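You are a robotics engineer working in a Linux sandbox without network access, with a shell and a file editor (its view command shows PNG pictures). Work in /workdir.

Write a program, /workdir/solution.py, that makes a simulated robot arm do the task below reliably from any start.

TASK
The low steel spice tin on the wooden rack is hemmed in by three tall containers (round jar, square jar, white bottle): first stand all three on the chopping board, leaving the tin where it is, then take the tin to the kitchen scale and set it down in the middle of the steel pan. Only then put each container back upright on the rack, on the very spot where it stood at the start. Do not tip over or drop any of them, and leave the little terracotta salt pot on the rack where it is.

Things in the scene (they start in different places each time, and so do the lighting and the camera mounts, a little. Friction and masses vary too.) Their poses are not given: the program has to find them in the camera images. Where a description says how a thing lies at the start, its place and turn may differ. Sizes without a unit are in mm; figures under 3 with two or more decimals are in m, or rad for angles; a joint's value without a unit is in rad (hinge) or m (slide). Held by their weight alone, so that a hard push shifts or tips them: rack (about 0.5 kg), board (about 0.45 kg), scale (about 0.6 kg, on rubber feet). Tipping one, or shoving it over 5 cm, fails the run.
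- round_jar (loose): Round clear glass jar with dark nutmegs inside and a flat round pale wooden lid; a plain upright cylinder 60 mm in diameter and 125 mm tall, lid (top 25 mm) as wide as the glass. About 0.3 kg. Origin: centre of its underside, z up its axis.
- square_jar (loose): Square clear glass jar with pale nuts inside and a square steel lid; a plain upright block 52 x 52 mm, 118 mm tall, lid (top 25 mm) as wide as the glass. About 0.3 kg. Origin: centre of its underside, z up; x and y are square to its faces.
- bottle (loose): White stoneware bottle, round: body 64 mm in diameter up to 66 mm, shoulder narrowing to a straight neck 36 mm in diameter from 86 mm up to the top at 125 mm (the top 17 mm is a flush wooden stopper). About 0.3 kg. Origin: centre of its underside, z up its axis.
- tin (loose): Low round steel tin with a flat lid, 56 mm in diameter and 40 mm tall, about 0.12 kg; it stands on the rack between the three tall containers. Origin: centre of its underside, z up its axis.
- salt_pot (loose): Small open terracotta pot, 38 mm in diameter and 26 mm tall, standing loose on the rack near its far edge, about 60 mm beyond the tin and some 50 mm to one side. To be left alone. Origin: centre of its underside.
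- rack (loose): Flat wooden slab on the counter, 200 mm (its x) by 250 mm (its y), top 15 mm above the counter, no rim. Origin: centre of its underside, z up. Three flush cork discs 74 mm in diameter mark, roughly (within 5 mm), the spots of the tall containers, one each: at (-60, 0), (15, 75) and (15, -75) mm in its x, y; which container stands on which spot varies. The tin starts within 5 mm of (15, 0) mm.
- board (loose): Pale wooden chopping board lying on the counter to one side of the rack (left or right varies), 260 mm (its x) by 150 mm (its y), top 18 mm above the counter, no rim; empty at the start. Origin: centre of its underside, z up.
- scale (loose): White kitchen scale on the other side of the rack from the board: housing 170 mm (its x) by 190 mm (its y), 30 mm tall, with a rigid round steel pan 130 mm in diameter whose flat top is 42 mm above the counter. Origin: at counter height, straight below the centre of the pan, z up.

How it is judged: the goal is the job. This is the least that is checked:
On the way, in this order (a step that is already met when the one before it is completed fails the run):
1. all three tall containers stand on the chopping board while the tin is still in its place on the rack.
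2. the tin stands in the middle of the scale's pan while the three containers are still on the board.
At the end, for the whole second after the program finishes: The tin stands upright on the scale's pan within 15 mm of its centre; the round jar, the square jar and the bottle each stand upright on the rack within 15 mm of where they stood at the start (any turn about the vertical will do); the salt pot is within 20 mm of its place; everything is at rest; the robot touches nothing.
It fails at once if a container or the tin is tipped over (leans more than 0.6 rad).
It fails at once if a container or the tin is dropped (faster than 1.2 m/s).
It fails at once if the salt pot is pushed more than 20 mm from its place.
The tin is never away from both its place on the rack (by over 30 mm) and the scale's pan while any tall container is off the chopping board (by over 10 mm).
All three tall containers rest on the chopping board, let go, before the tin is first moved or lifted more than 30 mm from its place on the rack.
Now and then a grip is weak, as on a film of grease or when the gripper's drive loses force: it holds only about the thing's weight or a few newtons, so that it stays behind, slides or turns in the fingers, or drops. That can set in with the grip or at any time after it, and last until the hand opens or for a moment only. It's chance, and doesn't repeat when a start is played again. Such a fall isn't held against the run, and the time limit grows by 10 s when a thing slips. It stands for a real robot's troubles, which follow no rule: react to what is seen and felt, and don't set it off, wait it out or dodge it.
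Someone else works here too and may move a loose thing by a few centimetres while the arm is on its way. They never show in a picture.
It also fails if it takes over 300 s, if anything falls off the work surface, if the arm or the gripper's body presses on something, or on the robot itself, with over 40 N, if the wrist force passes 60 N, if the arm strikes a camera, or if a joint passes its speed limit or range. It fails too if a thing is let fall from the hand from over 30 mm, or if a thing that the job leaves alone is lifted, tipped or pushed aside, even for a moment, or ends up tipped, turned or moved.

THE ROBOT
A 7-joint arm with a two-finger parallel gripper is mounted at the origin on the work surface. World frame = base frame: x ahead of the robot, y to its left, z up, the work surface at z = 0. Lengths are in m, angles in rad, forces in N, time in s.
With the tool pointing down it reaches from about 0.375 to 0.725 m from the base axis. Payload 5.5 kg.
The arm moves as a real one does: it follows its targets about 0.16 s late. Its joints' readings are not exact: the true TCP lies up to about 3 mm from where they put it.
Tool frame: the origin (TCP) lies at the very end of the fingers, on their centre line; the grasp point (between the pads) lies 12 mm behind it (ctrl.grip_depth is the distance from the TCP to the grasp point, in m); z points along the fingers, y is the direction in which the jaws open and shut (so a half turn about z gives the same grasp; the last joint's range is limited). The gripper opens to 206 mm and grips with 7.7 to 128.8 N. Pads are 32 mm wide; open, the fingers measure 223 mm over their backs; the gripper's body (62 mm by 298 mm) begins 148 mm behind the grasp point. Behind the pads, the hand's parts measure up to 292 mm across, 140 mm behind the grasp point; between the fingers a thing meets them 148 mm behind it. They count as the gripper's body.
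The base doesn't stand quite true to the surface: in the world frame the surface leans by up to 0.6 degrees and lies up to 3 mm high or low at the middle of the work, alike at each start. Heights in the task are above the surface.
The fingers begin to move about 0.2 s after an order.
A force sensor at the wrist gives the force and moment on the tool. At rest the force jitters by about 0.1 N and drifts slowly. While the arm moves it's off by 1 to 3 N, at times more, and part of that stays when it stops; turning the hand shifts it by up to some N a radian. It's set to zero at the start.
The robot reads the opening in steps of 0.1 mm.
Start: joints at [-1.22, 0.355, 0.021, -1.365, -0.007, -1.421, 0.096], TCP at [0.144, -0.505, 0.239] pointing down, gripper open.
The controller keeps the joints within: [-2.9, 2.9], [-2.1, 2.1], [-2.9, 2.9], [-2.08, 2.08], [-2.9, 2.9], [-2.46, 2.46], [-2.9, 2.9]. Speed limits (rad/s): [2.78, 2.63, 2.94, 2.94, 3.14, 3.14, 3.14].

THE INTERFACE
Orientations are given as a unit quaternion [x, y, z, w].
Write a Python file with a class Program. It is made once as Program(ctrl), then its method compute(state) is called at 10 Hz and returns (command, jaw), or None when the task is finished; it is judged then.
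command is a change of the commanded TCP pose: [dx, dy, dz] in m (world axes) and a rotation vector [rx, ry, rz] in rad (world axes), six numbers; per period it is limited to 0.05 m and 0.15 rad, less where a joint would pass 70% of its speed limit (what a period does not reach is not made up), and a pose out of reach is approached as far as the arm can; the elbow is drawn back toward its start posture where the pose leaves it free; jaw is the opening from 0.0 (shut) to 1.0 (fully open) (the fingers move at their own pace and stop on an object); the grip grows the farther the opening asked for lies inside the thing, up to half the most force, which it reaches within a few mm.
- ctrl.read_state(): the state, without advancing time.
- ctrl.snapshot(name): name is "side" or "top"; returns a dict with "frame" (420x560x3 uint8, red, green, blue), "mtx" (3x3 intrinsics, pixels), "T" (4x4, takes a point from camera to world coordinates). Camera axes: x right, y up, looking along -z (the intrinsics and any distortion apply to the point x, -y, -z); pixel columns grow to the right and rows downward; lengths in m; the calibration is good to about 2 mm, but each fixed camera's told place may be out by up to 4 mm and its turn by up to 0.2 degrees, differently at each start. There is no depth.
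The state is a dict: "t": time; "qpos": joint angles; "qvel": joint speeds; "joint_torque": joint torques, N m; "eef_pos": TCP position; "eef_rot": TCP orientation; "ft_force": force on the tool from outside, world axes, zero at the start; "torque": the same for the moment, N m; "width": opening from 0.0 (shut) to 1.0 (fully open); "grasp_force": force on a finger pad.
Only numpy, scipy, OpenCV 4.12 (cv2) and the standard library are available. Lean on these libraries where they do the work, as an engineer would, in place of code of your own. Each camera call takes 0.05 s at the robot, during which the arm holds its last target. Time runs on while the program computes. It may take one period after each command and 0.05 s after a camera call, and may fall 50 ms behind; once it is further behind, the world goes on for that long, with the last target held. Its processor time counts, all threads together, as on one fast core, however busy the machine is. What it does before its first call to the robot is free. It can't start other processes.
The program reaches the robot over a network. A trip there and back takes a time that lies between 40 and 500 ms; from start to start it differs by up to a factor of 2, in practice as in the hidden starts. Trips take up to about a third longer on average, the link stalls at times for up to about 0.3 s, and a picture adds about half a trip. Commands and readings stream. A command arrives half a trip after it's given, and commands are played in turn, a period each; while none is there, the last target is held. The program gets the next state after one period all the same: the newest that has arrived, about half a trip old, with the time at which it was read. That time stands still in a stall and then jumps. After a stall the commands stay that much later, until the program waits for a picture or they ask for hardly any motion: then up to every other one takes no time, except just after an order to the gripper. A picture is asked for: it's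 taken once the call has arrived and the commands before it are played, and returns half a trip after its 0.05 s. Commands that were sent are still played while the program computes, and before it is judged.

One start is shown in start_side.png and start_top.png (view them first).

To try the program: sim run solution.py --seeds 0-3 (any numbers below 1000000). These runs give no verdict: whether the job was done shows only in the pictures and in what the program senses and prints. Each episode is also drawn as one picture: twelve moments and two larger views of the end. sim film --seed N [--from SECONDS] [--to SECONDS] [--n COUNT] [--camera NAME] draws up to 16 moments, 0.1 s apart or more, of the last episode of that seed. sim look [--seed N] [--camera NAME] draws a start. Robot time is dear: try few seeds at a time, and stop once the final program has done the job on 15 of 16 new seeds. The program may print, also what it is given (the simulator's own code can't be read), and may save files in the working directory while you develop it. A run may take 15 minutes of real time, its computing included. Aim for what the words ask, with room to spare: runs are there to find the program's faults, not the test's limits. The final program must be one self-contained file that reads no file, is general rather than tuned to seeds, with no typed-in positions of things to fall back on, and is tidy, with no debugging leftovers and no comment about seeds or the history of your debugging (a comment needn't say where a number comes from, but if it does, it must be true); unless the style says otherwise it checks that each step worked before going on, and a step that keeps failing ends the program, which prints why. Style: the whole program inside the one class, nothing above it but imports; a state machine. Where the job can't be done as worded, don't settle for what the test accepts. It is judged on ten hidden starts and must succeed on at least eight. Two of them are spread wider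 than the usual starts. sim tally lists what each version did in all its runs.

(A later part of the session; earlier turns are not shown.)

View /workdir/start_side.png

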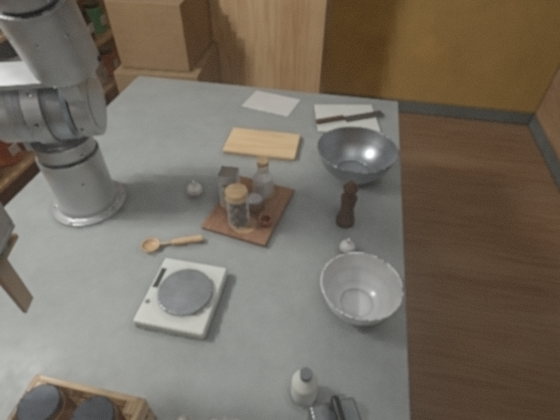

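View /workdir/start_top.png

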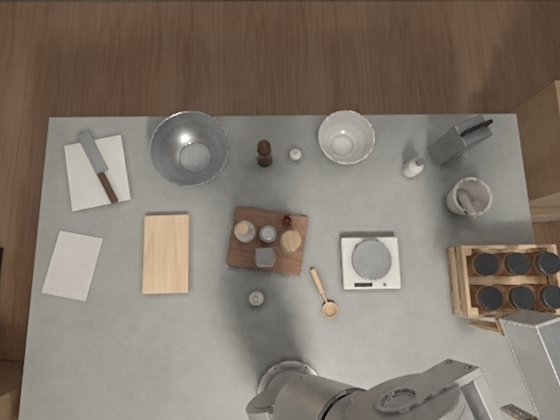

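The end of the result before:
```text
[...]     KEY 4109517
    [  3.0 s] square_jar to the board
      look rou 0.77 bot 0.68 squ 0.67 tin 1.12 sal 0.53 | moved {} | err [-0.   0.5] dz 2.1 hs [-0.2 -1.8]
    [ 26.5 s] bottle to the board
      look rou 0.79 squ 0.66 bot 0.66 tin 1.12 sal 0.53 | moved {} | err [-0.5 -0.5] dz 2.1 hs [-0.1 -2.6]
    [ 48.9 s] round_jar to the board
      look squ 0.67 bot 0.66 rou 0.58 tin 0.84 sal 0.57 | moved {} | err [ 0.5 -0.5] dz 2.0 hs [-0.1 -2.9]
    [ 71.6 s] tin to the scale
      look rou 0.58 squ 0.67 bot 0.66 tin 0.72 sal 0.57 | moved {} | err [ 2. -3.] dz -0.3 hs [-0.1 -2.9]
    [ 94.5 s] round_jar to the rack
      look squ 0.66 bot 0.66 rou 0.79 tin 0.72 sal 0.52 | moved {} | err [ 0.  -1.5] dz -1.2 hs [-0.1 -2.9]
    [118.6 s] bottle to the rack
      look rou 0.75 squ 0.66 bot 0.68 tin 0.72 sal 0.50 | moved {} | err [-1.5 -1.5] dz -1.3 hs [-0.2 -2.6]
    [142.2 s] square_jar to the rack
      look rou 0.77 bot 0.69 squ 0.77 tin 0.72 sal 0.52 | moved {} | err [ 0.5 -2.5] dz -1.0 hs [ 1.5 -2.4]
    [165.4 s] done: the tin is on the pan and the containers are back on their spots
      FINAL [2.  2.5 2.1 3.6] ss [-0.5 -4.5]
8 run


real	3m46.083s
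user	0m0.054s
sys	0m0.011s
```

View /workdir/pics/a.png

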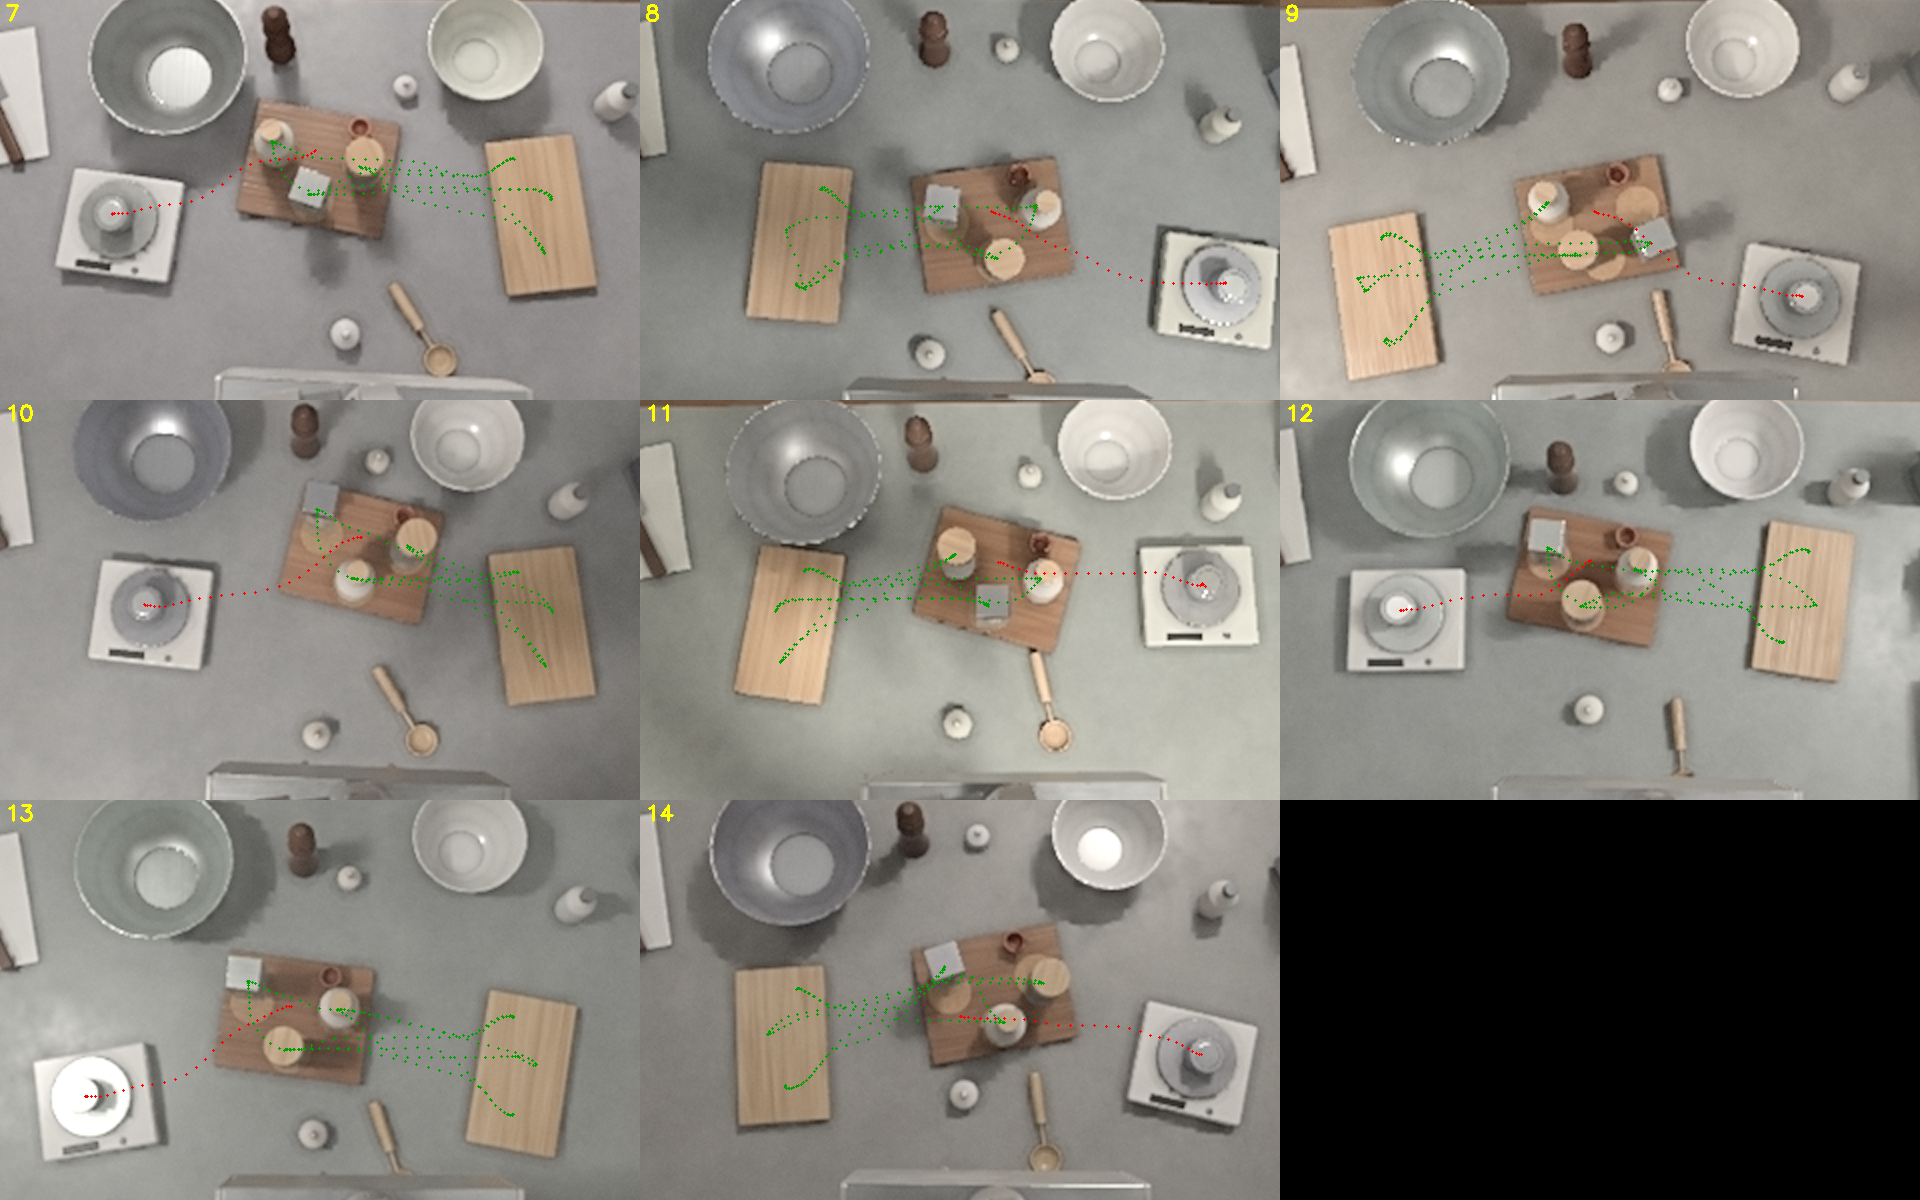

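```bash
cd /workdir; python3 - <<'E'
from rl import *
for s in range(7,15):
    L=[e for e in rd(s) if e[0]=='st']
    o=[]
    for i,(a,b) in enumerate(zip(L,L[1:])):
        if a[4]=='set_down' and b[4]=='release': o.append((round(a[1]['width']*206),round(a[1]['grasp_force']),round(max(np.linalg.norm(e[1]['ft_force']) for e in L[i:i+12]))))
    print(s,o,{k:round(max(np.linalg.norm(e[1]['ft_force']) for e in L if e[4]==k)) for k in('grip','lift','carry','look','approach')},round(min(e[1]['qpos'][3] for e in L),2),round(max(abs(e[1]['qpos'][6]) for e in L),2))
E
cat > t4.py <<'E'
from t3 import *
import t3
from t1 import draw
src=open('full.py').read()
def mk(*pr):
    t=src
    for a,b in zip(pr[::2],pr[1::2]): assert a in t; t=t.replace(a,b)
    g={}; exec(t,g); return g['Program']
W='0.2 if view["camera"] == "top" else 0.6'; T='[(0.028, 0.028, 0.0, 0.040, "grey")]'
V={'base':mk(),'w1':mk(W,'1.0'),'r26':mk(W,'1.0',T,'[(0.026, 0.026, 0.0, 0.040, "grey")]'),'r25':mk(W,'1.0',T,'[(0.025, 0.025, 0.0, 0.040, "grey")]'),'r24':mk(W,'1.0',T,'[(0.024, 0.024, 0.0, 0.040, "grey")]'),'r25b':mk(T,'[(0.025, 0.025, 0.0, 0.040, "grey")]')}
E={k:[] for k in V}; ims=[]
for s in range(15):
    for p in replay(s):
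        if p.job['name']=='tin' and 'left_at' in p.job:
            p.top,p.side=p.take_view('top'),p.take_view('side'); F=[p.top['foreground'],p.side['foreground']]; o=''
            for k,v in V.items():
                p.__class__=v; c=p.poses['scale']+[0,0,.042,0]
                q,sc=p.refine(F,'tin',c,.014); g=p.grid(.08,.08,.004); g=c[:2]+g[np.hypot(*g.T)>.02]; _,f=p.search(F,'tin',np.c_[g,p.level(g)]); o+=f' {k} {(q-c)[:2]*1e3} {sc:.2f}/{f:.2f}'; E[k].append([np.linalg.norm(q[:2]-c[:2])*1e3,sc-f])
            print(s,o); p.poses['tin']=c
            for v in(p.top,p.side): ims.append(draw(p,v,p.ctrl.d[v['camera']]['frame'],['tin'],c[:3],30,5))
            break
for k,v in E.items(): print(k,np.mean(v,0),np.max(v,0)[0],np.min(v,0)[1])
sheet(ims,6,'pics/b.png')
E
OPENBLAS_NUM_THREADS=1 python3 t4.py
```

View /workdir/pics/b.png

```text
7 [(60, 13, 27), (52, 12, 21), (36, 11, 24), (56, 12, 25), (36, 10, 22), (52, 16, 26), (60, 13, 28)] {'grip': 2, 'lift': 6, 'carry': 6, 'look': 4, 'approach': 4} -2.0 1.39
8 [(52, 12, 25), (60, 13, 30), (36, 15, 37), (56, 12, 25), (36, 12, 29), (60, 13, 29), (52, 16, 27)] {'grip': 3, 'lift': 5, 'carry': 5, 'look': 5, 'approach': 4} -2.0 0.93
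9 [(36, 15, 29), (60, 13, 29), (52, 13, 28), (56, 12, 25), (52, 18, 30), (60, 13, 29), (36, 16, 35)] {'grip': 3, 'lift': 6, 'carry': 6, 'look': 4, 'approach': 4} -1.99 1.06
10 [(60, 13, 32), (36, 12, 30), (52, 18, 32), (56, 12, 26), (52, 16, 27), (36, 14, 34), (60, 13, 30)] {'grip': 3, 'lift': 19, 'carry': 5, 'look': 4, 'approach': 4} -2.0 1.22
11 [(60, 13, 26), (53, 23, 18), (36, 13, 28), (56, 12, 24), (56, 12, 23), (36, 14, 28), (53, 20, 20), (60, 13, 26)] {'grip': 4, 'lift': 5, 'carry': 5, 'look': 6, 'approach': 4} -2.0 1.74
12 [(36, 15, 38), (60, 13, 31), (52, 12, 30), (56, 11, 26), (52, 13, 26), (60, 13, 32), (36, 14, 34)] {'grip': 3, 'lift': 5, 'carry': 5, 'look': 3, 'approach': 3} -2.0 1.37
13 [(36, 13, 29), (60, 13, 29), (52, 12, 24), (56, 12, 24), (52, 12, 25), (60, 13, 27), (36, 13, 28)] {'grip': 3, 'lift': 6, 'carry': 6, 'look': 4, 'approach': 4} -2.0 1.44
14 [(52, 11, 25), (36, 11, 22), (60, 13, 28), (56, 12, 23), (60, 13, 27), (36, 11, 24), (52, 16, 23)] {'grip': 3, 'lift': 5, 'carry': 6, 'look': 4, 'approach': 4} -2.0 1.52
0  base [2.5 5. ] 0.64/0.50 w1 [2. 5.] 0.66/0.52 r26 [ 3.5 -1. ] 0.69/0.50 r25 [ 3.5 -1.5] 0.70/0.50 r24 [ 3.5 -1.5] 0.71/0.49 r25b [ 3.5 -1. ] 0.69/0.51
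1  base [0.5 1. ] 0.57/0.40 w1 [-0.5  2.5] 0.58/0.41 r26 [ 0.  -0.5] 0.59/0.41 r25 [-0.5 -1.5] 0.59/0.41 r24 [-1.  -2.5] 0.60/0.42 r25b [-0.5 -2.5] 0.59/0.40
2  base [0.5 4. ] 0.51/0.44 w1 [1.5 5.5] 0.53/0.48 r26 [ 1.5 -1.5] 0.54/0.47 r25 [ 1. -1.] 0.55/0.46 r24 [ 1.5 -1. ] 0.56/0.46 r25b [ 0.5 -1.5] 0.54/0.42
3  base [ 2.5 -6. ] 0.55/0.41 w1 [ 2.  -4.5] 0.56/0.45 r26 [ 3.  -4.5] 0.59/0.44 r25 [ 2.5 -4.5] 0.60/0.44 r24 [ 3.  -3.5] 0.60/0.43 r25b [ 2.5 -4.5] 0.58/0.39
4  base [ 0.  -3.5] 0.61/0.44 w1 [ 0.  -3.5] 0.60/0.44 r26 [-0.5 -4.5] 0.61/0.44 r25 [-0.5 -4.5] 0.61/0.43 r24 [-1. -4.] 0.61/0.43 r25b [-0.5 -4.5] 0.63/0.44
5  base [-1.5 -2.5] 0.67/0.44 w1 [-1.5 -2.5] 0.69/0.46 r26 [-1. -4.] 0.68/0.45 r25 [-1.  -6.5] 0.68/0.44 r24 [-1.  -7.5] 0.68/0.43 r25b [-1.5 -5. ] 0.66/0.42
6  base [-1.  -0.5] 0.64/0.41 w1 [-0.5 -1. ] 0.65/0.44 r26 [ 0.  -2.5] 0.64/0.43 r25 [ 0.5 -2.5] 0.64/0.42 r24 [ 0.  -4.5] 0.63/0.41 r25b [ 0.5 -2. ] 0.63/0.40
7  base [0.5 1.5] 0.60/0.41 w1 [0.5 1.5] 0.59/0.45 r26 [0.5 0. ] 0.61/0.44 r25 [ 0.5 -1. ] 0.61/0.44 r24 [ 1. -1.] 0.61/0.43 r25b [0. 0.] 0.62/0.40
8  base [-4. -3.] 0.54/0.40 w1 [-4. -3.] 0.57/0.42 r26 [-3.   1.5] 0.56/0.41 r25 [-2.5  2. ] 0.58/0.41 r24 [-3.   2.5] 0.58/0.40 r25b [-3.5  2. ] 0.56/0.38
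9  base [0.5 0. ] 0.68/0.41 w1 [ 0.5 -0.5] 0.70/0.44 r26 [ 1. -4.] 0.69/0.42 r25 [ 0.5 -5.5] 0.70/0.42 r24 [ 0. -5.] 0.70/0.42 r25b [ 0.5 -3. ] 0.68/0.40
10  base [2.5 0. ] 0.57/0.37 w1 [2.5 0.5] 0.56/0.40 r26 [ 1.5 -0.5] 0.58/0.38 r25 [2. 0.] 0.58/0.37 r24 [2.  0.5] 0.59/0.36 r25b [ 2.  -1.5] 0.61/0.36
11  base [-4.5 -5. ] 0.55/0.41 w1 [-4.  -5.5] 0.57/0.42 r26 [-2.5 -7. ] 0.55/0.40 r25 [-1. -4.] 0.53/0.39 r24 [-0.5 -3.5] 0.53/0.39 r25b [-7.   6.5] 0.52/0.39
12  base [0.5 0. ] 0.60/0.42 w1 [0.5 0. ] 0.61/0.44 r26 [0. 0.] 0.63/0.44 r25 [-0.5  0. ] 0.63/0.43 r24 [-1.  0.] 0.63/0.43 r25b [-0.5  0. ] 0.63/0.40
13  base [2.5 3.5] 0.57/0.50 w1 [2.5 2. ] 0.61/0.52 r26 [2. 0.] 0.63/0.53 r25 [ 1.5 -0.5] 0.63/0.53 r24 [ 2. -1.] 0.63/0.54 r25b [2.  0.5] 0.58/0.49
14  base [ 2. -3.] 0.66/0.42 w1 [ 2.  -3.5] 0.66/0.48 r26 [ 1.5 -2.5] 0.66/0.46 r25 [ 0. -1.] 0.65/0.44 r24 [-1.5  0. ] 0.63/0.42 r25b [-0.5 -1. ] 0.65/0.40
base [3.3  0.17] 6.726812023536824 0.06842973828315735
w1 [3.36 0.16] 6.800735254367662 0.05139496922492981
r26 [2.98 0.17] 7.433034373659241 0.06962026655673981
r25 [2.98 0.18] 6.576473218982959 0.0878826417028904
r24 [3.32 0.19] 7.5663729752107844 0.09394382685422897
r25b [3.17 0.2 ] 9.552486587271407 0.09262549132108688
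```

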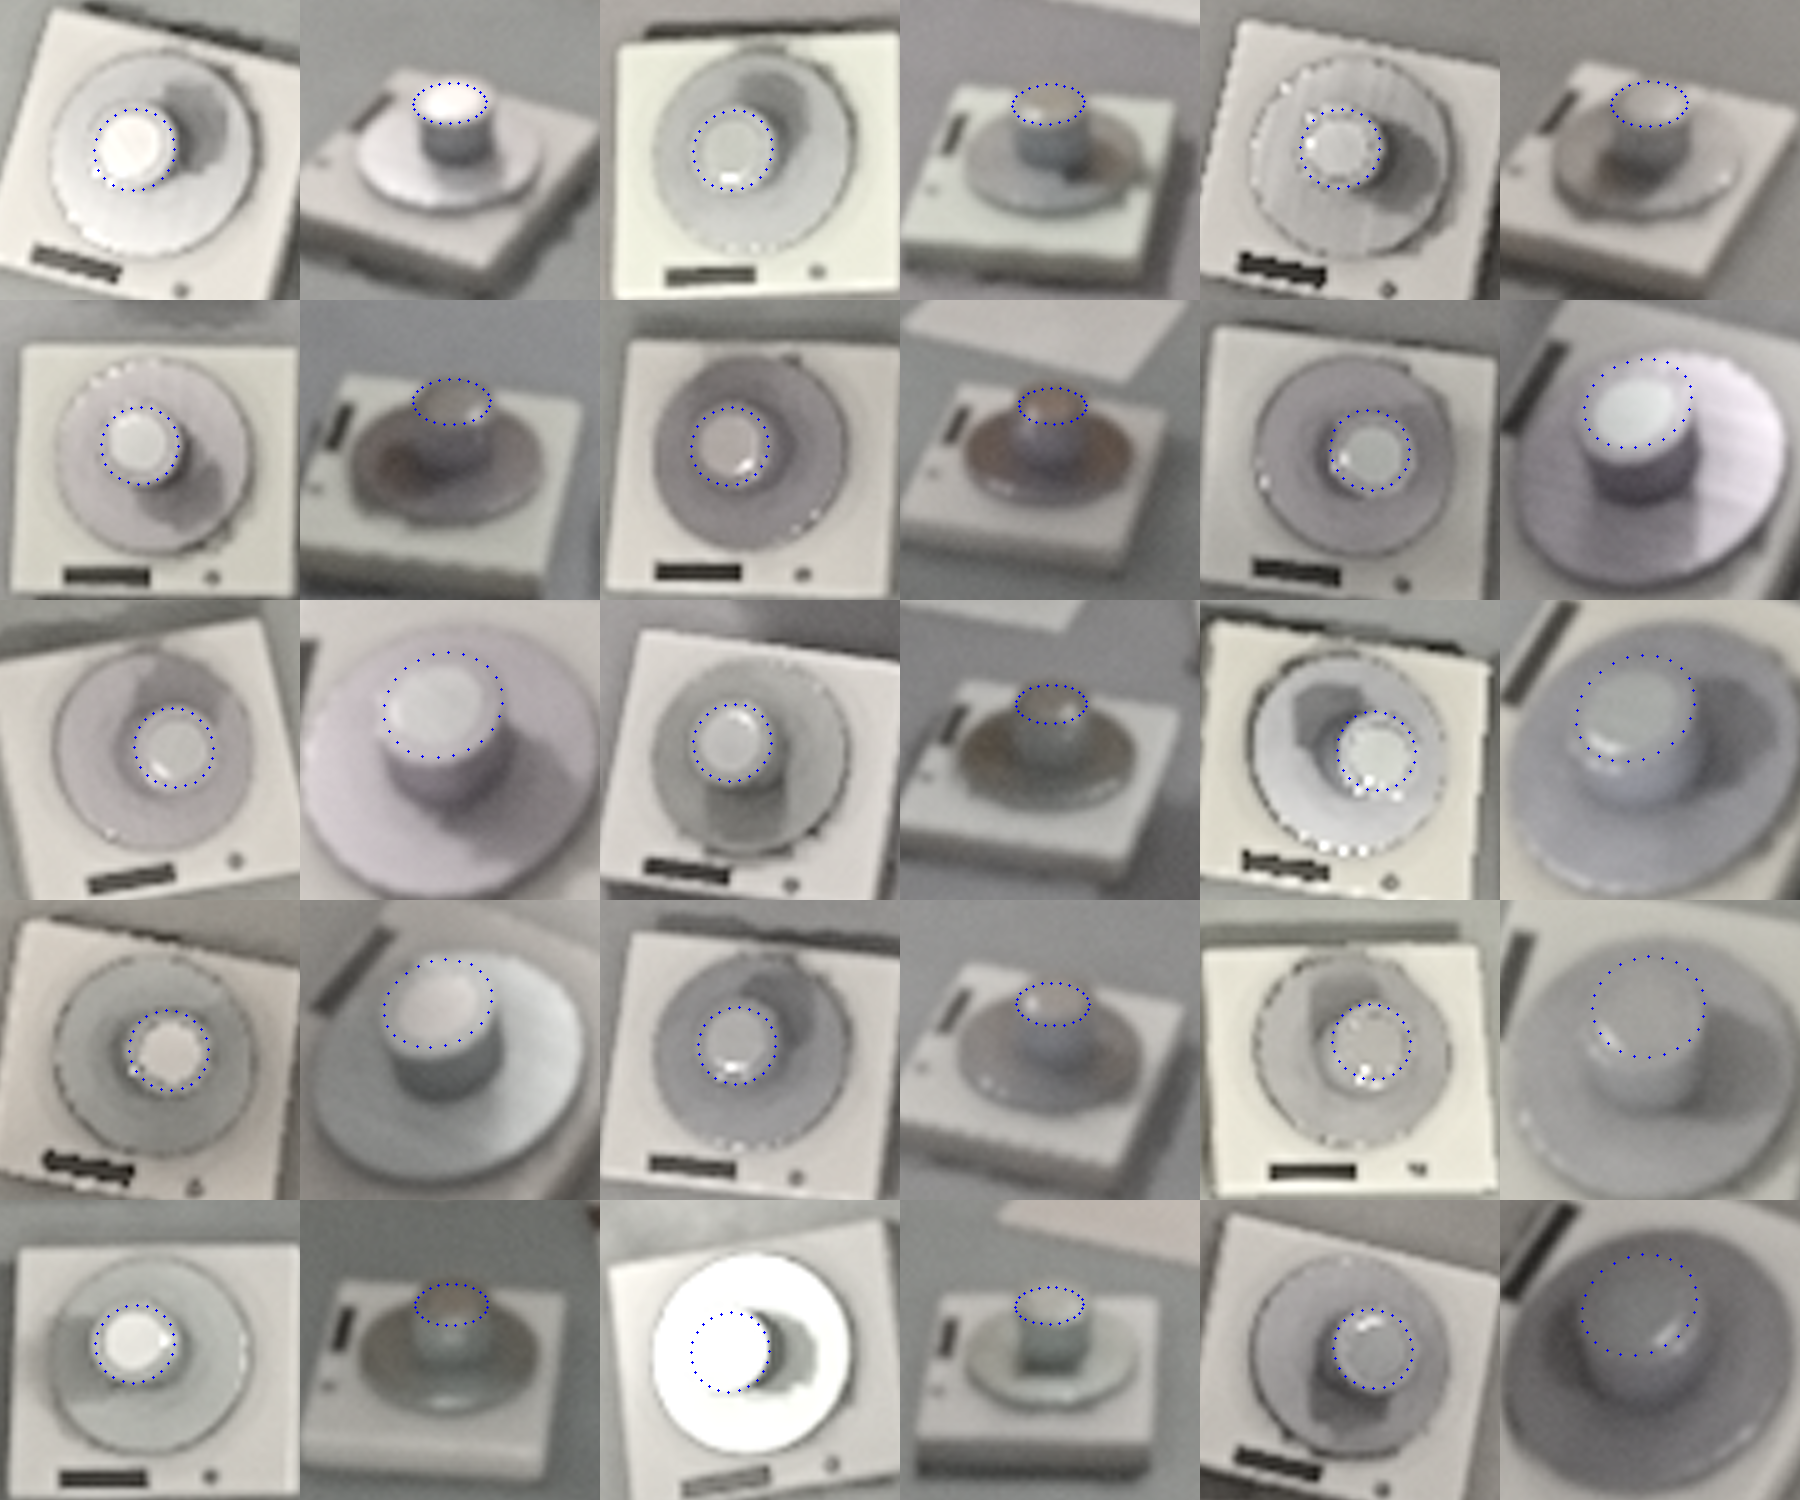

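```bash
cd /workdir; python3 - <<'E'
from rl import *
L=[e for e in rd(10) if e[0]=='st']
i=max((k for k,e in enumerate(L) if e[4]=='lift'),key=lambda k:np.linalg.norm(L[k][1]['ft_force']))
for _,st,c,j,t in L[i-10:i+8]: print(t,'%.2f'%st['t'],c[:3]*1000,st['eef_pos']*1000,st['ft_force'],'%.1f %.1f'%(st['width']*206,st['grasp_force']))
from ed import *
method('p_vis.py','best_match','''
    def best_match(self, views, name, places, yaws, expected=None):
        """The best pose and its score; places close to an expected one get a small bonus."""
        centre = np.median(places, 0)
        scores = np.array([self.match(views, name, np.r_[centre, yaw], places) for yaw in yaws])
        if expected is not None:
            scores += 0.09 * np.exp(-np.sum((places[:, :2] - expected[:2]) ** 2, 1) / 0.011 ** 2)
        k, i = np.unravel_index(scores.argmax(), scores.shape)
        return np.r_[places[i], yaws[k]], scores[k, i]
''')
sub('p_vis.py',"pose, reach=0.006):","pose, reach=0.006, expected=None):","pose, score = self.best_match(views, name, places, yaws)","pose, score = self.best_match(views, name, places, yaws, expected)",
"name, places):\n        \"\"\"The best pose over","name, places, expected=None):\n        \"\"\"The best pose over","return self.best_match(views, name, places, yaws)","return self.best_match(views, name, places, yaws, expected)",
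"self.grid(0.8, 0.8, 0.008)","self.grid(0.85, 0.85, 0.008)","(radius < 0.8) & (spots[:, 0] > 0.25)","(radius < 0.85) & (spots[:, 0] > 0.22)",
'''    @staticmethod
    def wrap(angle, period=2 * np.pi):
        return (angle + period / 2) % period - period / 2

''','')
method('p_vis2.py','locate','''
    def views_for(self, name, xy):
        """Both cameras, except for a low thing that the containers may hide from the side."""
        hemmed_in = name not in self.CONTAINERS and self.distance_to_others(name, xy, 0.1) < 0.13
        return [self.top["foreground"]] + ([] if hemmed_in else [self.side["foreground"]])

    def locate(self, name, spots, others, expected=None):
        """Finds a thing standing at one of the xy spots, clear of the others: (pose, score)."""
        views = self.views_for(name, spots.mean(0))
        for other in others:
            spots = spots[self.distance_to(other, spots) > 0.015]
        pose, _ = self.search(views, name, np.column_stack([spots, self.level(spots)]), expected)
        return self.refine(views, name, pose, expected=expected)

    def update_if_moved(self, views, name, pose):
        """Takes on a new pose of an untouched thing only if it fits clearly better than the old."""
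        old, new = (self.match(views, name, p, p[None, :3])[0] for p in (self.poses[name], pose))
        if new > old + 0.1:
            self.poses[name] = pose
''')
sub('p_vis2.py','''            self.poses[name], score = self.refine([self.top], name, pose)
            if score < self.MIN_SCORE[name]:
                return name
''','''            pose, score = self.refine([self.top], name, pose)
            if score < self.MIN_SCORE[name]:
                return name
            self.update_if_moved([self.top], name, pose)
''','''                return name
            self.poses[name] = pose
''','''                return name
            if name == handled:
                self.poses[name] = pose
            else:
                self.update_if_moved(self.views_for(name, pose[:2]), name, pose)
''')
sub('p_head.py',"LIGHT_GRIP = 10.0 ","LIGHT_GRIP = 8.0  ")
E
cat p_head.py p_sm.py
```

```text
grip 79.85 [655.8 -32.8  30. ] [655.6 -32.3  30. ] [-0.  -0.4 -0.2] 66.3 0.0
grip 80.07 [655.8 -32.8  30. ] [655.6 -32.   29.8] [-0.  -0.1 -0.2] 59.1 0.0
grip 80.11 [655.8 -32.8  30. ] [655.6 -31.9  29.8] [-0.1 -0.2 -0.1] 57.9 0.2
grip 80.20 [655.8 -32.8  30. ] [655.6 -31.9  29.8] [-0.5 -0.7  1.6] 55.2 23.4
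lift 80.30 [655.8 -32.8  31.7] [655.6 -32.   29.8] [-0.8  1.3  5.2] 54.8 64.4
lift 80.45 [655.8 -32.8  36.4] [655.7 -32.2  29.8] [-1.3  2.5 11.9] 54.8 64.4
lift 80.53 [655.8 -32.8  43.8] [655.7 -32.2  29.8] [-1.9  2.5 13.7] 54.8 64.4
lift 80.58 [655.8 -32.8  52.7] [655.7 -32.2  29.8] [-2.2  2.4 14.4] 54.8 64.4
lift 80.67 [655.8 -32.8  62.3] [655.7 -32.2  29.7] [-2.2  3.2 15.1] 54.8 64.4
lift 80.83 [655.8 -32.8  71.3] [655.8 -32.3  29.8] [-3.1  2.9 16.1] 54.8 64.4
lift 80.92 [655.8 -32.8  78.6] [655.8 -32.2  29.8] [-4.2  3.  18. ] 54.8 64.4
lift 81.03 [655.8 -32.8  83.3] [655.8 -32.3  29.8] [-3.6  2.9 17.6] 54.8 64.4
lift 81.13 [655.8 -32.8  85. ] [655.9 -32.3  29.8] [-2.7  1.4 12.5] 54.8 64.4
lift 81.27 [655.8 -32.8  85. ] [655.2 -32.3  31.3] [ 1.2 -0.6 -3.5] 54.8 64.4
lift 81.35 [655.8 -32.8  85. ] [652.7 -32.6  35.8] [-0.5 -0.9 -3.2] 54.8 64.4
lift 81.44 [655.8 -32.8  85. ] [653.7 -32.9  44.6] [-1.   0.2 -1.1] 54.8 64.4
lift 81.54 [655.8 -32.8  85. ] [656.1 -33.1  55.9] [ 1.   1.3 -1. ] 54.8 64.4
lift 81.66 [655.8 -32.8  85. ] [657.  -33.2  67.6] [-0.3 -0.1 -1.3] 54.8 64.4
import cv2
import numpy as np
from scipy.sparse import coo_matrix
from scipy.sparse.csgraph import dijkstra
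from scipy.spatial.transform import Rotation


class Program:
    """Clears the containers off the rack, weighs the tin, and puts the containers back.

    A state machine: each state is a generator that yields one command per period and returns
    the next state. The pose of a thing is [x, y, z of its underside, yaw].
    """

    CONTAINERS = ("round_jar", "square_jar", "bottle")
    MOVABLES = CONTAINERS + ("tin",)
    SUPPORTS = ("rack", "board", "scale")

    # Each thing as a stack of bands: (size below, size above, z below, z above, material).
    # A size is a radius, or (half x, half y, x offset) for a rectangle.
    SHAPES = {
        "round_jar": [(0.030, 0.030, 0.0, 0.100, "grey"), (0.030, 0.030, 0.100, 0.125, "wood")],
        "square_jar": [((0.026, 0.026, 0), (0.026, 0.026, 0), 0.0, 0.093, None),
                       ((0.026, 0.026, 0), (0.026, 0.026, 0), 0.093, 0.118, "grey")],
        "bottle": [(0.032, 0.032, 0.0, 0.066, "grey"), (0.032, 0.018, 0.066, 0.086, "grey"),
                   (0.018, 0.018, 0.086, 0.108, None), (0.018, 0.018, 0.108, 0.125, "wood")],
        "tin": [(0.028, 0.028, 0.0, 0.040, "grey")],
        "salt_pot": [(0.019, 0.019, 0.0, 0.026, "clay")],
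        "rack": [((0.100, 0.125, 0), (0.100, 0.125, 0), 0.0, 0.015, "wood")],
        "board": [((0.130, 0.075, 0), (0.130, 0.075, 0), 0.0, 0.018, "wood")],
        "scale": [((0.085, 0.095, -0.010), (0.085, 0.095, -0.010), 0.0, 0.030, "grey"),
                  (0.065, 0.065, 0.038, 0.042, "grey")],
    }

    GRIP_WIDTH = {"round_jar": 0.060, "square_jar": 0.052, "bottle": 0.036, "tin": 0.056}
    # Height of the fingertips above the gripped thing's underside.
    TIP_HEIGHT = {"round_jar": 0.088, "square_jar": 0.082, "bottle": 0.091, "tin": 0.015}
    # How much the read opening grows between a full grip and a light one.
    SPRING_BACK = {"round_jar": 0.0005, "square_jar": 0.00015, "bottle": 0.00055, "tin": 0.0007}
    # Grey things match bare counter in part, so they need a higher score to count as found.
    MIN_SCORE = {"round_jar": 0.34, "square_jar": 0.46, "bottle": 0.32, "tin": 0.47,
                 "salt_pot": -1.0, "rack": 0.35, "board": 0.35, "scale": 0.5}

    PERIOD = 0.1
    TIME_LIMIT = 300.0
    TIME_PER_MOVE = 28.0
    MAX_TRIES = 5
    FULL_OPENING = 0.206
    GRIP_STIFFNESS = 41e3       # N per m that the asked opening lies inside the read one
    FIRM_GRIP = 55.0            # a sound full grip reads more than this
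    LIGHT_GRIP = 8.0            # on touching down, the thing slides before the wrist is loaded
    REACH = (0.435, 0.815)      # the down-pointing TCP stays in this shell round REACH_CENTRE
    REACH_CENTRE = np.array([0.0, 0.0, -0.137])
    LOOKOUT = np.array([0.28, 0.0, 0.23, 0.0])  # arm drawn back, out of both cameras' way
    TRAVEL_Z = 0.175            # empty fingertips clear the tall containers
    CARRY_Z = 0.066             # a carried thing's underside: low, so that a slip is a short fall
    HIGH_CARRY_Z = 0.16         # the same, where it has to pass over the containers
    ACCELERATION = 0.7
    TURN_SPEED = 1.3
    TOLERANCE = 0.008

    def __init__(self, ctrl):
        cv2.setNumThreads(1)
        self.ctrl = ctrl
        self.sensed = ctrl.read_state()
        self.target = self.hand_pose()      # commanded [x, y, z, yaw] of the TCP
        self.opening = self.FULL_OPENING
        self.poses = {}                     # as the top camera sees them
        self.start_poses = {}
        self.top = self.side = None         # the last unobstructed views
        self.backdrop = {}                  # per camera, the edges of all that is not to be moved
        self.side_shift = np.zeros(2)       # side camera's xy minus top camera's
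        self.hand_shift = np.zeros(2)       # arm's xy minus top camera's
        self.shift_evidence = []
        self.weighed = False
        self.tries = {}
        self.job = {}
        self.running = self.survey()

    def compute(self, state):
        self.sensed = state
        while self.running is not None:
            try:
                return next(self.running)
            except StopIteration as finished:
                self.running = finished.value
        return None

    # ------------------------------------------------------------------ states

    def survey(self):
        """Finds everything, and notes where the containers belong."""
        for _ in range(3):
            missing = self.find_everything()
            if not missing:
                self.start_poses = dict(self.poses)
                return self.decide()
            yield from self.withdraw()
        return self.give_up(f"cannot find the {missing}")

    def look(self):
        """Draws the arm back and sees where everything stands now."""
        yield from self.withdraw()
        for _ in range(3):
            missing = self.track_everything()
            if not missing:
                self.learn_hand_shift()
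                return self.decide()
            yield from self.hold(0.5)
        return self.give_up(f"cannot find the {missing} standing upright")

    def decide(self):
        """Chooses the next move from what was last seen, which also checks the moves before it."""
        yield from self.hold(self.PERIOD)
        board, pan = self.poses["board"][:2], self.poses["scale"][:2]
        off_board = [n for n in self.CONTAINERS if self.distance_to("board", self.poses[n][:2]) > -0.03]
        if off_board and not self.weighed:
            name = min(off_board, key=lambda n: np.linalg.norm(self.poses[n][:2] - board))
            return self.approach(name, "board")
        if self.needs_moving("tin", "scale", pan):
            return self.approach("tin", "scale")
        self.weighed = True
        away = [n for n in self.CONTAINERS if self.needs_moving(n, "rack", self.home(n)[:2])]
        if away:
            name = max(away, key=lambda n: (self.gap_round(n, self.home(n)[:2], 0.02) > 0.002,
                                            np.linalg.norm(self.home(n)[:2] - board)))
            return self.approach(name, "rack")
        self.say("done: the tin is on the pan and the containers are back on their spots")
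        return None

    def approach(self, name, support):
        """Brings the open hand above the thing and makes sure that nothing has moved meanwhile."""
        self.tries[name, support] = self.tries.get((name, support), 0) + 1
        if self.tries[name, support] > self.MAX_TRIES:
            return self.give_up(f"the {name} is still not in its place on the {support}")
        self.say(f"{name} to the {support}")
        false_alarm = self.job.get("doubted") is not None and all(
            np.linalg.norm(self.poses[n][:2] - p[:2]) < 0.004 for n, p in self.job["doubted"].items())
        pose = self.poses[name]
        yaw, self.opening = self.choose_grasp(name, pose, self.target[3])
        grasp = np.r_[pose[:2] + self.hand_shift, pose[2] + self.TIP_HEIGHT[name], yaw]
        self.job = {"name": name, "support": support, "grasp": grasp, "release": self.opening,
                    "slipping": False}
        yield from self.follow([self.vantage(name, grasp)], 0.35)
        yield from self.hold(0.2)
        believed = {n: self.poses[n] for n in self.MOVABLES}
        if not false_alarm and self.notice_moves(pose[:2], self.MOVABLES):
            self.job["doubted"] = believed
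            self.poses.update(believed)
            return self.look()
        return self.grip()

    def grip(self):
        """Lowers the fingers round the thing and closes them gently."""
        name, grasp = self.job["name"], self.job["grasp"]
        width = self.GRIP_WIDTH[name]
        bumped = self.force_guard(8.0)
        yield from self.follow([np.r_[grasp[:2], self.hover_z(name), grasp[3]]], 0.25)
        if not (yield from self.go([grasp], 0.10, bumped)):
            self.say(f"the fingers did not get round the {name}")
            return self.look()
        for self.opening in np.linspace(width + 0.016, width - 0.005, 8):
            yield from self.hold(self.PERIOD)
        firm = yield from self.hold(2.0, lambda: not self.grip_weak())
        if not firm or abs(self.hand_width() - width) > 0.004:
            self.say(f"no proper grip on the {name}")
            return self.release()
        return self.lift()

    def lift(self):
        """Plans the transfer and raises the thing; with a weak grip it is not taken any farther."""
        name, grasp = self.job["name"], self.job["grasp"]
        plan = self.plan_transfer()
        raised = np.r_[grasp[:2], plan["route"][0][2], grasp[3]]
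        if (yield from self.follow([raised], 0.10, self.grip_weak)):
            yield from self.hold(3.0, lambda: self.arrived() or self.grip_weak())
        if not self.grip_weak():
            self.job.update(plan)
            return self.carry()
        self.say(f"the grip on the {name} is weak")
        yield from self.hold(2.0, self.arrived)
        self.job.update(place=grasp, slipping=True)
        return self.release() if self.hand_empty() else self.set_down()

    def carry(self):
        """Takes the thing to just above its destination and makes sure that this is still there."""
        name, bumped = self.job["name"], self.force_guard(12.0)

        def trouble():
            self.job["slipping"] |= self.grip_weak()
            return self.hand_empty() or bumped()

        arrived = yield from self.go(self.job["route"], 0.20, trouble)
        if not arrived and not self.hand_empty():
            self.say(f"the {name} was held up on the way")
            high = [np.r_[p[:2], self.TIP_HEIGHT[name] + self.HIGH_CARRY_Z, p[3]]
                    for p in (self.target, self.job["place"])]
            yield from self.go(high[:1], 0.12, self.hand_empty)
            arrived = yield from self.go([high[1], self.job["route"][-1]], 0.12, trouble)
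        if self.hand_empty():
            self.say(f"the {name} slipped out on the way")
            return self.release()
        if not arrived:
            return self.give_up(f"the way for the {name} is blocked")
        self.poses[name] = self.target - np.r_[self.hand_shift, self.TIP_HEIGHT[name], 0]
        around = [n for n in self.MOVABLES if n != name] + [self.job["support"]]
        if self.notice_moves(self.poses[name][:2], around):
            self.job["detours"] = self.job.get("detours", 0) + 1
            if self.job["detours"] > self.MAX_TRIES:
                return self.give_up(f"the place for the {name} keeps moving")
            self.job.update(self.plan_transfer())
            return self.carry()
        return self.set_down()

    def set_down(self):
        """Lowers the thing, the last part with a light grip, until the wrist feels its support."""
        name, place = self.job["name"], self.job["place"]
        hanging = self.sensed["ft_force"][2]
        overlap = self.height(name) - self.TIP_HEIGHT[name]

        def pressing(force=4.0):
            return self.sensed["ft_force"][2] - hanging > force or self.hand_empty()

        def lower_to(height):
            z = min(self.target[2], place[2] + height)
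            return self.follow([np.r_[place[:2], z, place[3]]], 0.06, lambda: pressing(8.0))

        self.job["slipping"] |= self.grip_weak()
        if self.job["slipping"]:
            # Had it just dropped out, the fingertips would meet its lid at this height.
            yield from lower_to(overlap + 0.004)
            yield from self.creep_down(place[2] + overlap - 0.004, 0.002, pressing)
        yield from lower_to(overlap - 0.004)
        if self.hand_empty():
            self.say(f"the {name} slipped out")
            yield from self.follow([np.r_[place[:2], place[2] + overlap + 0.01, place[3]]], 0.2)
            return self.release()
        self.opening = (self.hand_width() - self.LIGHT_GRIP / self.GRIP_STIFFNESS
                        + (0 if self.grip_weak() else self.SPRING_BACK[name]))
        yield from self.hold(0.2)
        yield from lower_to(0.005)
        yield from self.creep_down(place[2] - 0.007, 0.003, pressing)
        if not (yield from self.hold(1.0, pressing)):
            self.say(f"no firm touch felt under the {name}")
        self.job["left_at"] = self.hand_pose()
        return self.release()

    def release(self):
        """Opens the jaws and waits until they have let go."""
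        self.opening = self.job["release"]
        if not (yield from self.hold(3.0, lambda: self.hand_width() > self.opening - 0.006)):
            return self.give_up("the gripper does not open")
        return self.look()

    def give_up(self, reason):
        self.say(f"giving up: {reason}")
        yield from self.hold(0.5)

    def say(self, text):
        print(f"[{self.sensed['t']:5.1f} s] {text}")

    # ------------------------------------------------------------------ motion and touch

    def hand_pose(self):
        x_axis = Rotation.from_quat(self.sensed["eef_rot"]).apply([1, 0, 0])
        return np.r_[self.sensed["eef_pos"], np.arctan2(x_axis[1], x_axis[0])]

    def hand_width(self):
        return self.sensed["width"] * self.FULL_OPENING

    def hand_empty(self):
        return self.hand_width() < self.GRIP_WIDTH[self.job["name"]] - 0.004

    def grip_weak(self):
        return self.sensed["grasp_force"] < self.FIRM_GRIP

    def force_guard(self, limit):
        """A test that turns true once the wrist force has changed by more than the limit."""
        start = np.array(self.sensed["ft_force"])
        return lambda: np.linalg.norm(self.sensed["ft_force"] - start) > limit

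    def within_reach(self, pose):
        """The pose, moved level and radially as far as it takes to be reachable."""
        low, high = np.sqrt(np.maximum(np.square(self.REACH) - (pose[2] - self.REACH_CENTRE[2]) ** 2, 0))
        radius = np.linalg.norm(pose[:2])
        return np.r_[pose[:2] * np.clip(radius, low, high) / radius, pose[2:]]

    def command(self, pose):
        pose = self.within_reach(pose)
        change, self.target = pose - self.target, pose
        return np.r_[change[:3], 0, 0, change[3]], self.opening / self.FULL_OPENING

    def hold(self, seconds, until=lambda: False):
        """Keeps the target; returns whether the condition came true in time."""
        for _ in range(round(seconds / self.PERIOD)):
            if until():
                break
            yield self.command(self.target)
        return until()

    def follow(self, waypoints, speed, stop=lambda: False):
        """Streams a smooth motion through the waypoints; returns False if it was stopped."""
        path = np.vstack([self.target, *waypoints])
        steps = np.diff(path, axis=0)
        lengths = np.maximum(np.linalg.norm(steps[:, :3], axis=1),
                             np.abs(steps[:, 3]) * speed / self.TURN_SPEED)
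        along = np.r_[0, np.cumsum(lengths)]
        duration = np.pi * max(along[-1] / speed / 2, np.sqrt(along[-1] / self.ACCELERATION / 2))
        count = int(np.ceil(duration / self.PERIOD))
        for k in range(1, count + 1):
            if stop():
                return False
            done = along[-1] * (1 - np.cos(np.pi * k / count)) / 2
            yield self.command(np.array([np.interp(done, along, column) for column in path.T]))
        return True

    def creep_down(self, z, speed, stop):
        while self.target[2] > z and not stop():
            yield self.command(self.target - [0, 0, speed * self.PERIOD, 0])

    def arrived(self):
        return np.linalg.norm(self.sensed["eef_pos"] - self.target[:3]) < 0.003

    def go(self, waypoints, speed, stop):
        """Follows the waypoints and waits for the arm; if it is held up, targets where that was."""
        if (yield from self.follow(waypoints, speed, stop)):
            yield from self.hold(3.0, lambda: self.arrived() or stop())
            if self.arrived() and not stop():
                return True
        if not self.hand_empty():
            yield from self.follow([self.hand_pose()], 0.4)
        return False

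    def withdraw(self):
        """Goes straight up clear of the containers, then back to the lookout."""
        clear_z = max(self.target[2], self.TRAVEL_Z)
        yield from self.follow([np.r_[self.target[:2], clear_z, self.target[3]]], 0.25)
        yield from self.follow([self.LOOKOUT], 0.40)

    # ------------------------------------------------------------------ planning

    def home(self, name):
        """Where a container stood at the start; the spot goes with the rack if that is moved."""
        pose, old, new = self.start_poses[name], self.start_poses["rack"], self.poses["rack"]
        if np.linalg.norm(new[:2] - old[:2]) < 0.010:
            return pose
        turned = new[3] - old[3]
        return np.r_[new[:2] + self.turn(pose[:2] - old[:2], turned), pose[2], pose[3] + turned]

    def gap_round(self, name, points, above):
        """Gap between the thing, if put at the points, and others that rise above a height."""
        size = self.SHAPES[name][0][0]
        radius = size if np.isscalar(size) else np.hypot(*size[:2])
        return self.distance_to_others(name, points, above) - radius

    def distance_to_others(self, name, points, above):
        distance = np.ones(np.shape(points)[:-1])
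        for other, pose in self.poses.items():
            if other != name and pose[2] + self.height(other) > above:
                distance = np.minimum(distance, self.distance_to(other, points))
        return distance

    def hover_z(self, name):
        """Lowest height at which the fingertips can move about freely near the thing."""
        crowded = self.distance_to_others(name, self.poses[name][:2], 0.1) < 0.16
        return self.poses[name][2] + 0.075 if name == "tin" and not crowded else self.TRAVEL_Z

    def choose_grasp(self, name, pose, near_yaw):
        """Hand yaw and opening that leave the fingers most room round a thing at the pose."""
        width, tip = self.GRIP_WIDTH[name], self.TIP_HEIGHT[name]
        bearing = np.arctan2(pose[1], pose[0])
        step = np.pi / 2 if name == "square_jar" else np.pi / 18
        yaws = pose[3] + step * np.arange(-36, 37)
        options = []
        for yaw in yaws[np.abs(yaws - bearing) < 1.75]:
            for play in (0.007, 0.010, 0.014, 0.018, 0.024):
                fingers = [(x, side * (width / 2 + play + y)) for side in (-1, 1)
                           for x in (-0.017, 0, 0.017) for y in (0, 0.014)]
                room = self.distance_to_others(
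                    name, pose[:2] + self.turn(fingers, yaw), pose[2] + tip - 0.008).min()
                merit = min(room, play) + 0.2 * min(room, 0.04) - 0.002 * abs(yaw - near_yaw)
                options.append((merit, yaw, width + 2 * play))
        return max(options)[1:]

    def vantage(self, name, grasp):
        """The hand pose nearest to the grasp that lets the side camera see the thing's top."""
        top = self.ring(self.SHAPES[name][-1][1], self.poses[name][3])[0]
        top = self.project(self.side, self.at_height(top, self.height(name)) + self.poses[name][:3])
        options = []
        for rise in (0, 0.04, 0.08):
            for offset in self.grid(0.06, 0.06, 0.03):
                hand = self.within_reach(np.r_[grasp[:2] + offset, self.hover_z(name) + rise, grasp[3]])
                outlines = self.hand_outlines(self.side, hand)
                hidden = np.mean([any(cv2.pointPolygonTest(o, p, False) > 0 for o in outlines)
                                  for p in top[::2].tolist()])
                options.append((0.3 * hidden + np.linalg.norm([*offset, 1.5 * rise]), hand))
        return min(options, key=lambda option: option[0])[1]

    def choose_slot(self, name):
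        """A place on the board that leaves room for the containers still to come."""
        board = self.poses["board"]
        local = self.grid(0.084, 0.036, 0.012)
        spots = board[:2] + self.turn(local, board[3])
        radius = np.linalg.norm(spots, axis=1)
        from_rack = np.linalg.norm(spots - self.poses["rack"][:2], axis=1)
        cost = (0.5 * np.maximum(self.distance_to("board", spots) + 0.058, 0) + 0.02 * from_rack
                + 3 * np.abs(radius - np.clip(radius, 0.385, 0.735)))

        def crowding(distance):
            return np.maximum(0.084 - distance, 0) + 0.02 * np.maximum(0.11 - distance, 0)

        waiting = 0
        for other in self.CONTAINERS:
            if other != name and self.distance_to("board", self.poses[other][:2]) < 0.03:
                cost = cost + 3 * crowding(np.linalg.norm(spots - self.poses[other][:2], axis=1))
            elif other != name:
                waiting += 1
        apart = 3 * crowding(np.linalg.norm(spots[:, None] - spots, axis=2))
        total = cost
        if waiting >= 1:
            total = cost[:, None] + cost + apart
        if waiting == 2:
            total = total[:, :, None] + cost + apart[:, None] + apart
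        farthest = max(np.unravel_index(total.argmin(), total.shape), key=lambda k: from_rack[k])
        return np.r_[spots[farthest], self.height("board"), board[3]]

    def plan_transfer(self):
        """The held thing's route, the hand's pose at its end, and the opening to let go with."""
        name, support, grasp = self.job["name"], self.job["support"], self.target
        if support == "board":
            goal = self.choose_slot(name)
        elif support == "scale":
            goal = np.r_[self.poses["scale"][:2], self.height("scale"), grasp[3]]
        else:
            goal = self.home(name)
        yaw, opening = self.choose_grasp(name, goal, grasp[3])
        route, underside = self.plan_route(name, self.poses[name][:2], goal[:2])
        tip = self.TIP_HEIGHT[name]
        route = self.at_height(route + self.hand_shift, max(underside, goal[2] + 0.028) + tip)
        along = np.r_[0, np.cumsum(np.linalg.norm(np.diff(route, axis=0), axis=1) + 1e-6)]
        yaws = np.interp(along / along[-1], [0.2, 0.8], [grasp[3], yaw])
        return {"route": np.column_stack([route, yaws]), "release": opening,
                "place": np.r_[goal[:2] + self.hand_shift, goal[2] + tip, yaw]}

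    def outside_lanes(self, points):
        """How far the points stray from the supports and the straight lanes between them."""
        distances = [self.distance_to(support, points) + 0.035 for support in self.SUPPORTS]
        relative = points - self.poses["rack"][:2]
        for support in ("board", "scale"):
            lane = self.poses[support][:2] - self.poses["rack"][:2]
            share = np.clip(relative @ lane / (lane @ lane), 0, 1)
            distances.append(np.linalg.norm(relative - share[:, None] * lane, axis=1) - 0.035)
        return np.maximum(np.min(distances, 0), 0)

    def plan_route(self, name, start, goal):
        """A low way round the other things, or over them if there is none: (xy points, height)."""
        step = 0.008
        half = np.abs(goal - start) / 2 + 0.16
        cells = (start + goal) / 2 + self.grid(*half, step)
        index = np.arange(len(cells)).reshape(-1, 2 * round(half[0] / step) + 1)
        radius = np.linalg.norm(cells, axis=1)
        cost = (1 + 300 * np.maximum(1 - self.gap_round(name, cells, self.CARRY_Z) / 0.04, 0) ** 3
                + 10 * (self.gap_round(name, cells, 0.045) < 0.005)
                + 10 * (self.distance_to("salt_pot", cells) < 0.04)
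                + 1000 * self.outside_lanes(cells)
                + 100 * ((radius < 0.34) | (radius > 0.75)))
        pairs = [(index[:, :-1], index[:, 1:]), (index[:-1], index[1:]),
                 (index[:-1, :-1], index[1:, 1:]), (index[:-1, 1:], index[1:, :-1])]
        a, b = (np.concatenate([pair[k].ravel() for pair in pairs]) for k in (0, 1))
        weights = (cost[a] + cost[b]) * np.linalg.norm(cells[a] - cells[b], axis=1)
        first, last = (np.linalg.norm(cells - p, axis=1).argmin() for p in (start, goal))
        _, onward = dijkstra(coo_matrix((weights, (a, b)), shape=(len(cells),) * 2).tocsr(),
                             directed=False, indices=last, return_predecessors=True)
        chain = [first]
        while chain[-1] != last:
            chain.append(onward[chain[-1]])
        padded = np.vstack([[start] * 7, cells[chain[1:-1]], [goal] * 7])
        route = np.column_stack([np.convolve(c, np.ones(7) / 7, "valid") for c in padded.T])
        gaps = self.gap_round(name, route, self.CARRY_Z)
        if gaps.min() < min(0.012, gaps[0] - 0.002, gaps[-1] - 0.002):
            return np.linspace(start, goal, 11), 0.16
        return route, self.CARRY_Z

    def learn_hand_shift(self):
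        """The jaws centre a thing, so where it is seen after release ties the camera to the arm."""
        if "left_at" in self.job and self.job["name"] in self.CONTAINERS and not self.job["slipping"]:
            hand = self.job["left_at"]
            axis = self.turn([0, 1], hand[3])
            shift = hand[:2] - self.poses[self.job["name"]][:2]
            if np.linalg.norm(shift) < 0.014:
                self.shift_evidence.append(np.r_[axis, axis @ shift])
        between_cameras = 0.4 * np.column_stack([np.eye(2), 0.4 * self.side_shift])
        rows = np.vstack([between_cameras, *self.shift_evidence])
        self.hand_shift = np.linalg.lstsq(rows[:, :2], rows[:, 2], rcond=None)[0]

    def needs_moving(self, name, support, goal):
        """Whether the thing is off its goal; small errors are mended while time and tries allow."""
        moves_left = 1 + sum(self.distance_to("rack", self.poses[n][:2]) > 0 for n in self.CONTAINERS)
        fussy = (self.sensed["t"] + (moves_left + 1) * self.TIME_PER_MOVE < self.TIME_LIMIT
                 and self.tries.get((name, support), 0) < 3 and not (name == "tin" and self.weighed))
        return np.linalg.norm(self.poses[name][:2] - goal) > self.TOLERANCE * (1 if fussy else 1.5)
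```

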